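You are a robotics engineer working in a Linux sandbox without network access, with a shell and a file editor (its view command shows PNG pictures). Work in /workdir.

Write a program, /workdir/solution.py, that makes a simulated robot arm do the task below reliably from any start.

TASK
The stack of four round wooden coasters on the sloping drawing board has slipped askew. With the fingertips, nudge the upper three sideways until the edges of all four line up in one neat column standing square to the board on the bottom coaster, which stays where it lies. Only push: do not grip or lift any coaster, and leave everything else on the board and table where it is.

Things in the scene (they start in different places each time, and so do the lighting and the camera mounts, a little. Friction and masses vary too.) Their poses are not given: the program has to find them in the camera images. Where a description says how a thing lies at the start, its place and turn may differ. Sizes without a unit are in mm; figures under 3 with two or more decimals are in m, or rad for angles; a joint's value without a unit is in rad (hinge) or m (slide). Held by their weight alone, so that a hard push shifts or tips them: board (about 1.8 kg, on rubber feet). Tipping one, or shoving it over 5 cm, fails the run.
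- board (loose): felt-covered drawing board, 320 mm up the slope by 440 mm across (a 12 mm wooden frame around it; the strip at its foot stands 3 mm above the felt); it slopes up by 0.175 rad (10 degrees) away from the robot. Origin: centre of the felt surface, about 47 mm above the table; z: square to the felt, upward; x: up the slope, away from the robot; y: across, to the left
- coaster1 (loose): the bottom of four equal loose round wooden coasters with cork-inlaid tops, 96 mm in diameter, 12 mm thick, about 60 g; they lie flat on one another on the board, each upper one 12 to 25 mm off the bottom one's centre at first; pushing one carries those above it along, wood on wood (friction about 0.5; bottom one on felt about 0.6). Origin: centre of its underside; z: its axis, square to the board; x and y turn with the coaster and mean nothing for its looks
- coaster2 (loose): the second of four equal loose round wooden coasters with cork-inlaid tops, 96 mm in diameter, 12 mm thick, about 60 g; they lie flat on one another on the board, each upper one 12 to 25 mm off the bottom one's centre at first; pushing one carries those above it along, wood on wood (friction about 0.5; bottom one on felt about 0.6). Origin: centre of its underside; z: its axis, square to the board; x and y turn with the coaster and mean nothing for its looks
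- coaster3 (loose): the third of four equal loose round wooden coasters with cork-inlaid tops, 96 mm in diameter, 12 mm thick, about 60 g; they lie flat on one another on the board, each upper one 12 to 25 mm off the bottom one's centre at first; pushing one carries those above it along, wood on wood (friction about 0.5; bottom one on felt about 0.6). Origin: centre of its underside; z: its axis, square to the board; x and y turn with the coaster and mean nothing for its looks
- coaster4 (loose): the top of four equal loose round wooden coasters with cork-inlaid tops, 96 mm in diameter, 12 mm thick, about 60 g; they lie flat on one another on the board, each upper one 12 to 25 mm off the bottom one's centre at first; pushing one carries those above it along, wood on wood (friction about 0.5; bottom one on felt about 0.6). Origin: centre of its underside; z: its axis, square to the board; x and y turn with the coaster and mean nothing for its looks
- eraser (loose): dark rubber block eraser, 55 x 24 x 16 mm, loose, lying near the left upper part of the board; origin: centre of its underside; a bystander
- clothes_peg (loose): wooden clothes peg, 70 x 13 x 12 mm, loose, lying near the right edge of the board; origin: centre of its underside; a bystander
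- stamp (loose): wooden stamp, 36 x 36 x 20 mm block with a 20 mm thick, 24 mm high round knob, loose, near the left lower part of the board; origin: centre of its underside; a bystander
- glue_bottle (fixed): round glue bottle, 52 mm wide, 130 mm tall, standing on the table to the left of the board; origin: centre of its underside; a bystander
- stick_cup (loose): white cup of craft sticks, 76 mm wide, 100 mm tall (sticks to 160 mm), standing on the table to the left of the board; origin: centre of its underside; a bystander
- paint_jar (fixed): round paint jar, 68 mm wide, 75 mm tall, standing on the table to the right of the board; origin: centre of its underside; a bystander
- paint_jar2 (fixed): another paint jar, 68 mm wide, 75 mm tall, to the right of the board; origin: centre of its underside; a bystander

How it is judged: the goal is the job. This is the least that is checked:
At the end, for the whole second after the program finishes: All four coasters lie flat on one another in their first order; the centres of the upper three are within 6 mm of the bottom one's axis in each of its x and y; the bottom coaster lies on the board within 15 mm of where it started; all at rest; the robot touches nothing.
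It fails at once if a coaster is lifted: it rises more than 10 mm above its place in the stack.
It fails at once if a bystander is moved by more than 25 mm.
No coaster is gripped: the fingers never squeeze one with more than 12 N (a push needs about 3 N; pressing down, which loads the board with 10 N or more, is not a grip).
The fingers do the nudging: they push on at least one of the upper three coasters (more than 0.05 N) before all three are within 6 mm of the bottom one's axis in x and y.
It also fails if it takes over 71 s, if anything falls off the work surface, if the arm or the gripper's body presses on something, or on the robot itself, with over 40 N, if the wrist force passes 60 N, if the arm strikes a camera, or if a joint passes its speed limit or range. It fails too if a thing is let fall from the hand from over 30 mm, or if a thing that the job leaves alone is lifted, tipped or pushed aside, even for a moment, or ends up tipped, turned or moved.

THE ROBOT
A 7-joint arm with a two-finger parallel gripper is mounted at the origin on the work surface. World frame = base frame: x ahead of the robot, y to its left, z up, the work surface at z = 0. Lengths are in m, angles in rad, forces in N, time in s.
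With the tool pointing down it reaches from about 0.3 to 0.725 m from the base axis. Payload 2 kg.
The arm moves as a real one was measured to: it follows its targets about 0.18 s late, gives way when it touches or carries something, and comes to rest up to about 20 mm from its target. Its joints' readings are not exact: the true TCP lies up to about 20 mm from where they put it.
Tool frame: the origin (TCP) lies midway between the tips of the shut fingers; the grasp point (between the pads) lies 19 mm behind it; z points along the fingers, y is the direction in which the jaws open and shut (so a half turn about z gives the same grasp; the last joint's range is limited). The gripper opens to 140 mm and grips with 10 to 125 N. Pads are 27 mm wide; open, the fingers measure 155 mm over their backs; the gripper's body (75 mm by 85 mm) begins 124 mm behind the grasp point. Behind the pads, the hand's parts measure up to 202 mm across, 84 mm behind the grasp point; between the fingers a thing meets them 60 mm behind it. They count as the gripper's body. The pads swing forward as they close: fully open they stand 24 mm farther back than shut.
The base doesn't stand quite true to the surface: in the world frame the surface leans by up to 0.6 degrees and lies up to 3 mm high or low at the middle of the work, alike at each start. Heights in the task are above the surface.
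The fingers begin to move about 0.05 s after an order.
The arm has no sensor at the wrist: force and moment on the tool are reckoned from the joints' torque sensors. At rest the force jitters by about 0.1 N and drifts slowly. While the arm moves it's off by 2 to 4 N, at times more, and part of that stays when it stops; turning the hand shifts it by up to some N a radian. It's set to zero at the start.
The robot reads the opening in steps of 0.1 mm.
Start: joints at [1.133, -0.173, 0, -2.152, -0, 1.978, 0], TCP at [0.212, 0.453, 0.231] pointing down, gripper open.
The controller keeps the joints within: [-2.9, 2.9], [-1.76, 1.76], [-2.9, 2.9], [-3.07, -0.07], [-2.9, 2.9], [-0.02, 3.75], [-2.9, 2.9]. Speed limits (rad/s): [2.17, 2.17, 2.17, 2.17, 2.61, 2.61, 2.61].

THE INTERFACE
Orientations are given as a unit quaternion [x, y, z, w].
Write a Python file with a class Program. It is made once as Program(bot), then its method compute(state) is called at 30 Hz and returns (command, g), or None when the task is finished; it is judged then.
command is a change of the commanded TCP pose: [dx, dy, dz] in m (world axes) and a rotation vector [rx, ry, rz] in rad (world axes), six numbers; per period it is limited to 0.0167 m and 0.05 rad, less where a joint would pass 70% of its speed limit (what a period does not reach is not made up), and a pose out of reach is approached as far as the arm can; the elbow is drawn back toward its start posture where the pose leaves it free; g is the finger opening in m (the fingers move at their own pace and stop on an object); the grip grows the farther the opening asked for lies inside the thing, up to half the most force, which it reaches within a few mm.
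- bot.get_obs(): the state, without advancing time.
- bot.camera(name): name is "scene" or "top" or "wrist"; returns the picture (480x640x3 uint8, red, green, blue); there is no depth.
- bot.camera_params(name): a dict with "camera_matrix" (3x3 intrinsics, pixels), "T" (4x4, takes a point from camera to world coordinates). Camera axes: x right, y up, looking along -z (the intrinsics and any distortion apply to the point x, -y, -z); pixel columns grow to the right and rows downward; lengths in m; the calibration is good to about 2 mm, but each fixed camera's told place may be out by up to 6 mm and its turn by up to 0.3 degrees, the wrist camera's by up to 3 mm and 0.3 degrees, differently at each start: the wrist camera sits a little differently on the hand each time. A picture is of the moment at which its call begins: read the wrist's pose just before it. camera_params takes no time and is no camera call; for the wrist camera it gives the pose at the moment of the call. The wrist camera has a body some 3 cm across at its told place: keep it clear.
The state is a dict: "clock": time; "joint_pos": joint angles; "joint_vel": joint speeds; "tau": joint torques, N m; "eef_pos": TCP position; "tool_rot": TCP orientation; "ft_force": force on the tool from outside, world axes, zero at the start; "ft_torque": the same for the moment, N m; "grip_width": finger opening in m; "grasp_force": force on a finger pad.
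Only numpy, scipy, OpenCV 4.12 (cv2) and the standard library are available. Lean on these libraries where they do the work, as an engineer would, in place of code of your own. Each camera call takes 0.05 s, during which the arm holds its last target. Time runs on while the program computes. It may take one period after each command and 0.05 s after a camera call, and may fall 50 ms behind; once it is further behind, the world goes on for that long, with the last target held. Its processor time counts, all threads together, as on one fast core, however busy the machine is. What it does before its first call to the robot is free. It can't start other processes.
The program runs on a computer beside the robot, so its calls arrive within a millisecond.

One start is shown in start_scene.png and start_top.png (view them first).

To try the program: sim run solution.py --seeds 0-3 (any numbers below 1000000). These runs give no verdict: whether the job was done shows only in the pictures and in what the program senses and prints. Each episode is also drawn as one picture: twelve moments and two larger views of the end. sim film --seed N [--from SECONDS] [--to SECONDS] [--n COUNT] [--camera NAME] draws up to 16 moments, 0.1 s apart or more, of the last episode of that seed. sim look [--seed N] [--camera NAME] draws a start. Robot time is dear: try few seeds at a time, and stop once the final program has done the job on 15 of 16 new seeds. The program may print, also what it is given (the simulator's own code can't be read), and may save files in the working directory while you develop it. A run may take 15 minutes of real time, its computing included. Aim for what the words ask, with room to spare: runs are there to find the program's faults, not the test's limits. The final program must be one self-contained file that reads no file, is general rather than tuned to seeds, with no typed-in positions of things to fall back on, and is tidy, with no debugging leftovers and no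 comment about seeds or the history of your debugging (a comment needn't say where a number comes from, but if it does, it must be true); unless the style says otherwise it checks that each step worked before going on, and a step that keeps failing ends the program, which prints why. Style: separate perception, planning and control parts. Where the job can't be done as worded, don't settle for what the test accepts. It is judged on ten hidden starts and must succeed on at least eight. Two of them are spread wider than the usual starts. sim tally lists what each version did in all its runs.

View /workdir/start_scene.png

View /workdir/start_top.png

```bash
cd /workdir; ls -la; sim --help; sim run --help; sim look --help; sim film --help; nproc; python3 -c "import matplotlib; print(matplotlib.__version__)"
```

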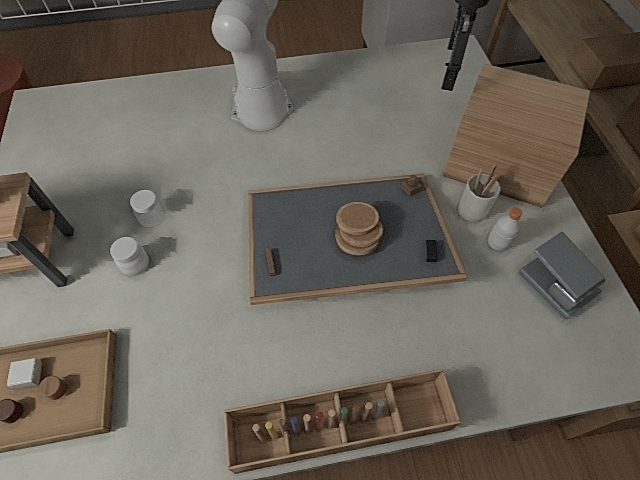

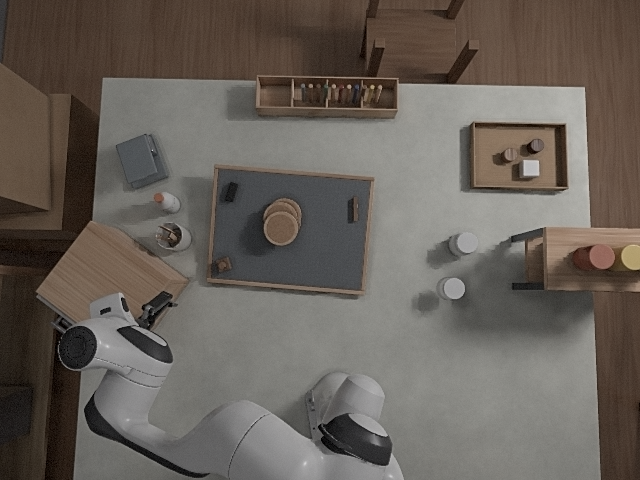

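```text
total 856
drwxr-xr-x  3 agent agent   4096 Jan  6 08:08 .
drwxr-xr-x 23 root  root    4096 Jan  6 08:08 ..
drwxr-xr-x  2 agent agent   4096 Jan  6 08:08 pics
-rw-r--r--  1 agent agent 442666 Jan  1  1970 start_scene.png
-rw-r--r--  1 agent agent 414538 Jan  1  1970 start_top.png
usage: sim [-h] {run,look,film,tally} ...

positional arguments:
  {run,look,film,tally}

options:
  -h, --help            show this help message and exit
usage: sim run [-h] [--seeds SEEDS] [--film] program

positional arguments:
  program

options:
  -h, --help     show this help message and exit
  --seeds SEEDS
  --film
usage: sim look [-h] [--seed SEED] [--camera CAMERA]

options:
  -h, --help       show this help message and exit
  --seed SEED
  --camera CAMERA
usage: sim film [-h] [--seed SEED] [--from START] [--to STOP] [--n N]
                [--camera CAMERA]

options:
  -h, --help       show this help message and exit
  --seed SEED
  --from START
  --to STOP
  --n N
  --camera CAMERA
4
Traceback (most recent call last):
  File "<string>", line 1, in <module>
    import matplotlib; print(matplotlib.__version__)
    ^^^^^^^^^^^^^^^^^
ModuleNotFoundError: No module named 'matplotlib'
```

```bash
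cd /workdir; sim look --seed 1 --camera wrist; for s in 1 2 3 4 5 6; do sim look --seed $s --camera top; done; ls pics; python3 -c "import cv2,scipy,numpy;print(cv2.__version__,scipy.__version__,numpy.__version__)"
```

```text
picture: /workdir/pics/look_1.png
picture: /workdir/pics/look_2.png
picture: /workdir/pics/look_3.png
picture: /workdir/pics/look_4.png
picture: /workdir/pics/look_5.png
picture: /workdir/pics/look_6.png
picture: /workdir/pics/look_7.png
look_1.png
look_2.png
look_3.png
look_4.png
look_5.png
look_6.png
look_7.png
4.12.0 1.16.1 2.3.5
```

```bash
cd /workdir; python3 -c "
import cv2,numpy as np
ims=[cv2.imread(f'pics/look_{i}.png') for i in range(2,8)]
print(ims[0].shape)
cv2.imwrite('m.png',np.vstack([np.hstack(ims[:3]),np.hstack(ims[3:])]))"
```

View /workdir/m.png

View /workdir/pics/look_1.png

```text
(480, 640, 3)
```

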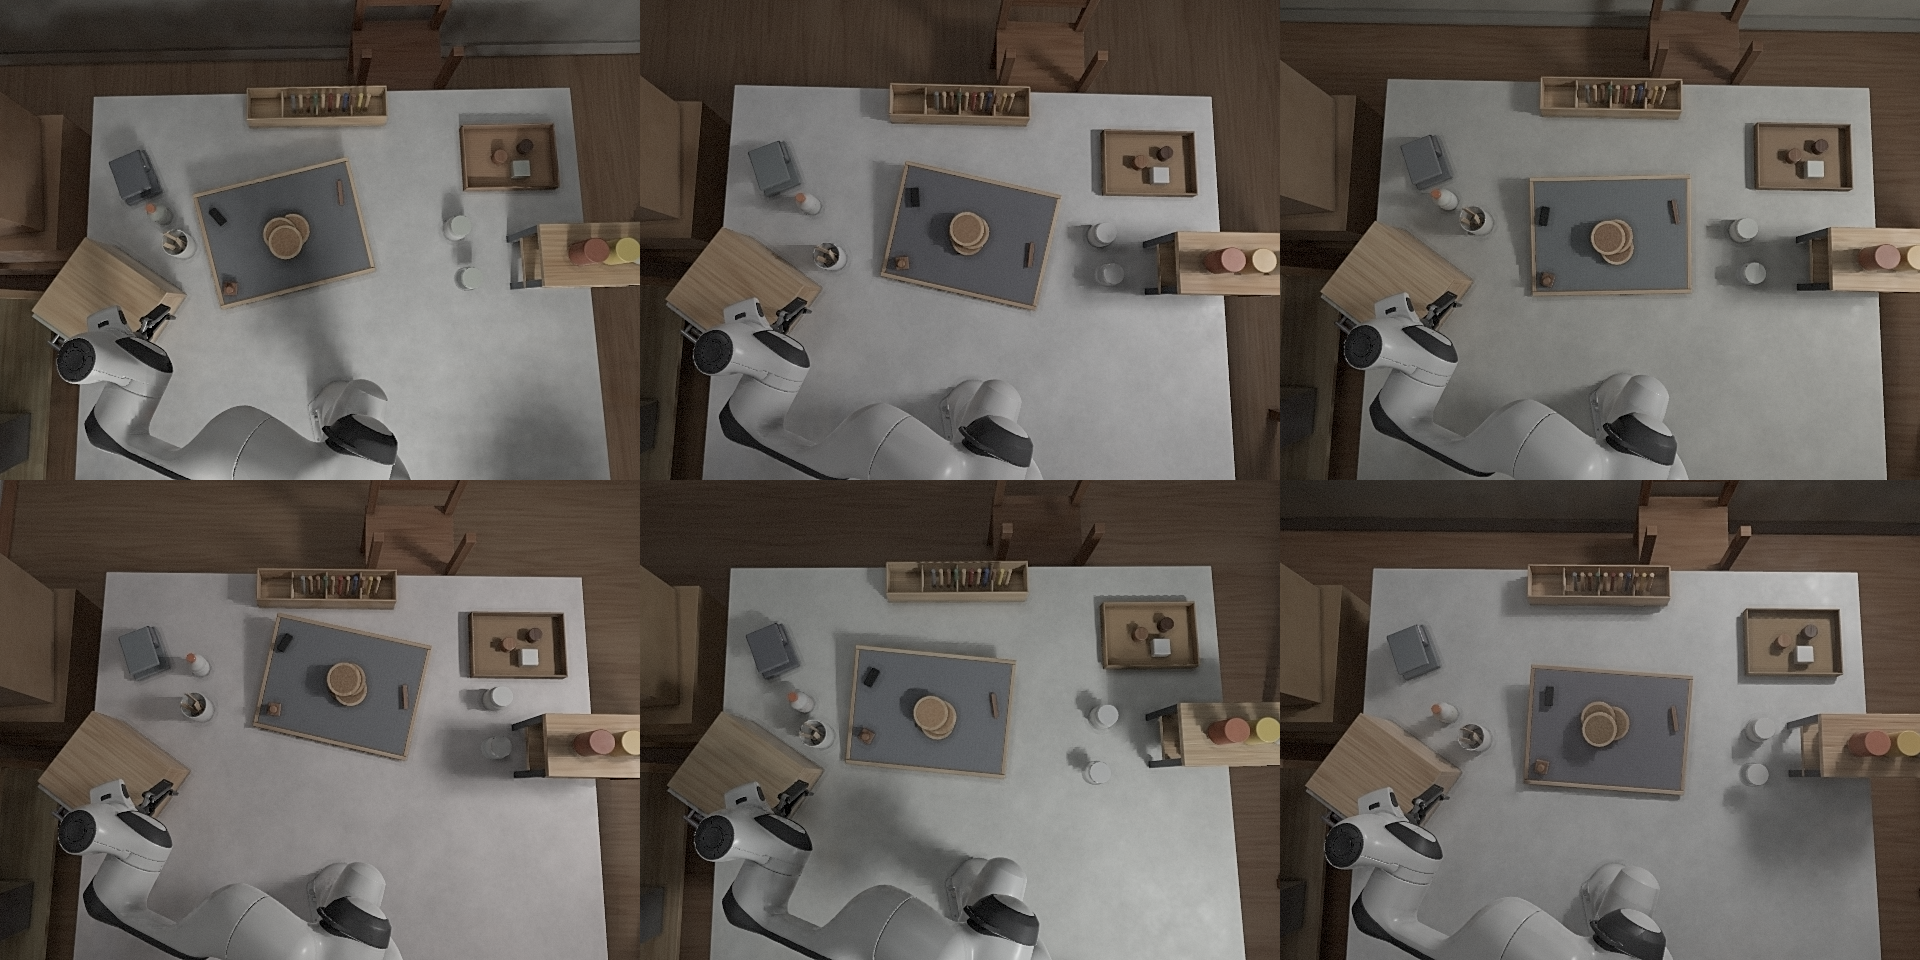

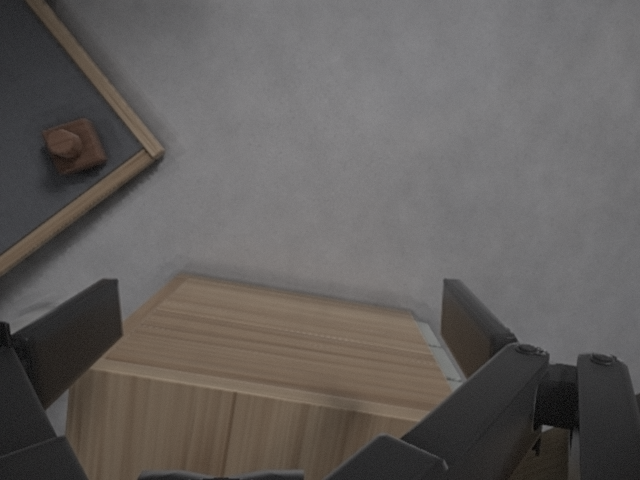

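```bash
cd /workdir; mkdir -p dev data; cat > dev/grab.py <<'E'
import numpy as np, pickle, time
class Program:
    def __init__(s,bot): s.bot=bot
    def compute(s,st):
        d={'st':st}
        for n in ('top','scene','wrist'):
            d[n]=(s.bot.camera_params(n),s.bot.camera(n))
            print(n,d[n][0])
        print(st)
        pickle.dump(d,open('/workdir/data/start_%d.pkl'%int(time.time()*1000),'wb'))
        return None
E
sim run dev/grab.py --seeds 1-2; ls data
```

```text
seed 1: ran (1.45 s)
  peaks (forces smoothed over 0.04 s; joint_speed as a share of its limit): {'wrist_N': 0.03, 'joint_speed': 0.0}
  printed:
    top {'camera_matrix': array([[487.6754102 ,   0.        , 313.37228764],
           [  0.        , 487.6754102 , 234.37061589],
           [  0.        ,   0.        ,   1.        ]]), 'T': array([[-0.02002808,  0.99044064, -0.1364779 ,  0.29144773],
           [-0.99978915, -0.02045902, -0.00175554,  0.07488793],
           [-0.00453096,  0.13641396,  0.99064156,  1.44977661],
           [ 0.        ,  0.        ,  0.        ,  1.        ]])}
    scene {'camera_matrix': array([[463.18672858,   0.        , 318.89157641],
           [  0.        , 463.18672858, 228.46280915],
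           [  0.        ,   0.        ,   1.        ]]), 'T': array([[ 0.21131199, -0.81258964,  0.54318075,  1.05117047],
           [ 0.97740661,  0.17291491, -0.12155967, -0.04295112],
           [ 0.00485408,  0.55659547,  0.83076948,  0.95386018],
           [ 0.        ,  0.        ,  0.        ,  1.        ]])}
    wrist {'camera_matrix': array([[479.5330394 ,   0.        , 326.18138086],
           [  0.        , 479.5330394 , 242.93443914],
           [  0.        ,   0.        ,   1.        ]]), 'T': array([[-9.05666902e-01, -4.14930723e-01, -8.71777327e-02,
             1.64854021e-01],
           [ 4.23988970e-01, -8.85875949e-01, -1.88300708e-01,
             3.97605741e-01],
           [ 9.03092165e-04, -2.07500116e-01,  9.78234576e-01,
             4.53237521e-01],
           [ 0.00000000e+00,  0.00000000e+00,  0.00000000e+00,
             1.00000000e+00]])}
    {'clock': 0.0, 'joint_pos': array([ 1.13300046e+00, -1.68594839e-01,  5.84391750e-07, -2.15119800e+00,
            7.76326523e-07,  1.97851706e+00, -1.00235078e-06]), 'joint_vel': array([-0.0031143 ,  0.00022882,  0.00355672,  0.00266293,  0.00193794,
            0.00273634,  0.00156176]), 'tau': array([ -0.2482727 , -26.2112311 ,  -0.48258106,  24.21693101,
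             0.64930847,   2.62752481,  -0.02758818]), 'eef_pos': array([0.21188311, 0.45265517, 0.2290411 ]), 'tool_rot': array([ 0.8437823 ,  0.5366817 , -0.00172406,  0.00109621]), 'ft_force': array([0., 0., 0.]), 'ft_torque': array([ 0.0020677 , -0.00473081,  0.00139966]), 'grasp_force': 0.0, 'grip_width': 0.139932}
seed 2: ran (1.45 s)
  peaks (forces smoothed over 0.04 s; joint_speed as a share of its limit): {'wrist_N': 0.03, 'joint_speed': 0.0}
  printed:
    top {'camera_matrix': array([[487.6754102 ,   0.        , 313.37228764],
           [  0.        , 487.6754102 , 234.37061589],
           [  0.        ,   0.        ,   1.        ]]), 'T': array([[ 0.01472188,  0.99095562, -0.13338   ,  0.30293035],
           [-0.99963895,  0.01758529,  0.02031549,  0.09184157],
           [ 0.02247728,  0.13303276,  0.99085673,  1.45497533],
           [ 0.        ,  0.        ,  0.        ,  1.        ]])}
    scene {'camera_matrix': array([[463.18672858,   0.        , 318.89157641],
           [  0.        , 463.18672858, 228.46280915],
           [  0.        ,   0.        ,   1.        ]]), 'T': array([[ 0.15267258, -0.8291439 ,  0.53778386,  1.06792916],
           [ 0.98820889,  0.13446078, -0.07323586, -0.01538807],
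           [-0.01158777,  0.5426239 ,  0.83989584,  0.9778442 ],
           [ 0.        ,  0.        ,  0.        ,  1.        ]])}
    wrist {'camera_matrix': array([[479.5330394 ,   0.        , 326.18138086],
           [  0.        , 479.5330394 , 242.93443914],
           [  0.        ,   0.        ,   1.        ]]), 'T': array([[-9.05666902e-01, -4.14930723e-01, -8.71777327e-02,
             1.64852801e-01],
           [ 4.23988970e-01, -8.85875949e-01, -1.88300708e-01,
             3.97600473e-01],
           [ 9.03092165e-04, -2.07500116e-01,  9.78234576e-01,
             4.53232509e-01],
           [ 0.00000000e+00,  0.00000000e+00,  0.00000000e+00,
             1.00000000e+00]])}
    {'clock': 0.0, 'joint_pos': array([ 1.13300388e+00, -1.68594752e-01,  2.21990391e-06, -2.15119571e+00,
           -1.99032450e-06,  1.97851910e+00,  6.92362463e-07]), 'joint_vel': array([ 0.00203679,  0.00162018,  0.00188142, -0.00289614,  0.00150746,
            0.00095701,  0.00048381]), 'tau': array([ -0.24906415, -26.2159969 ,  -0.49034113,  24.21069371,
             0.64610581,   2.62588305,  -0.03312302]), 'eef_pos': array([0.2118823 , 0.45265742, 0.22904232]), 'tool_rot': array([ 0.84378111,  0.53668358, -0.00172151,  0.00109626]), 'ft_force': array([0., 0., 0.]), 'ft_torque': array([ 0.00052074,  0.00271675, -0.00147965]), 'grasp_force': 0.0, 'grip_width': 0.139932}
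2 run
start_1799223000341.pkl
start_1799223000770.pkl
```

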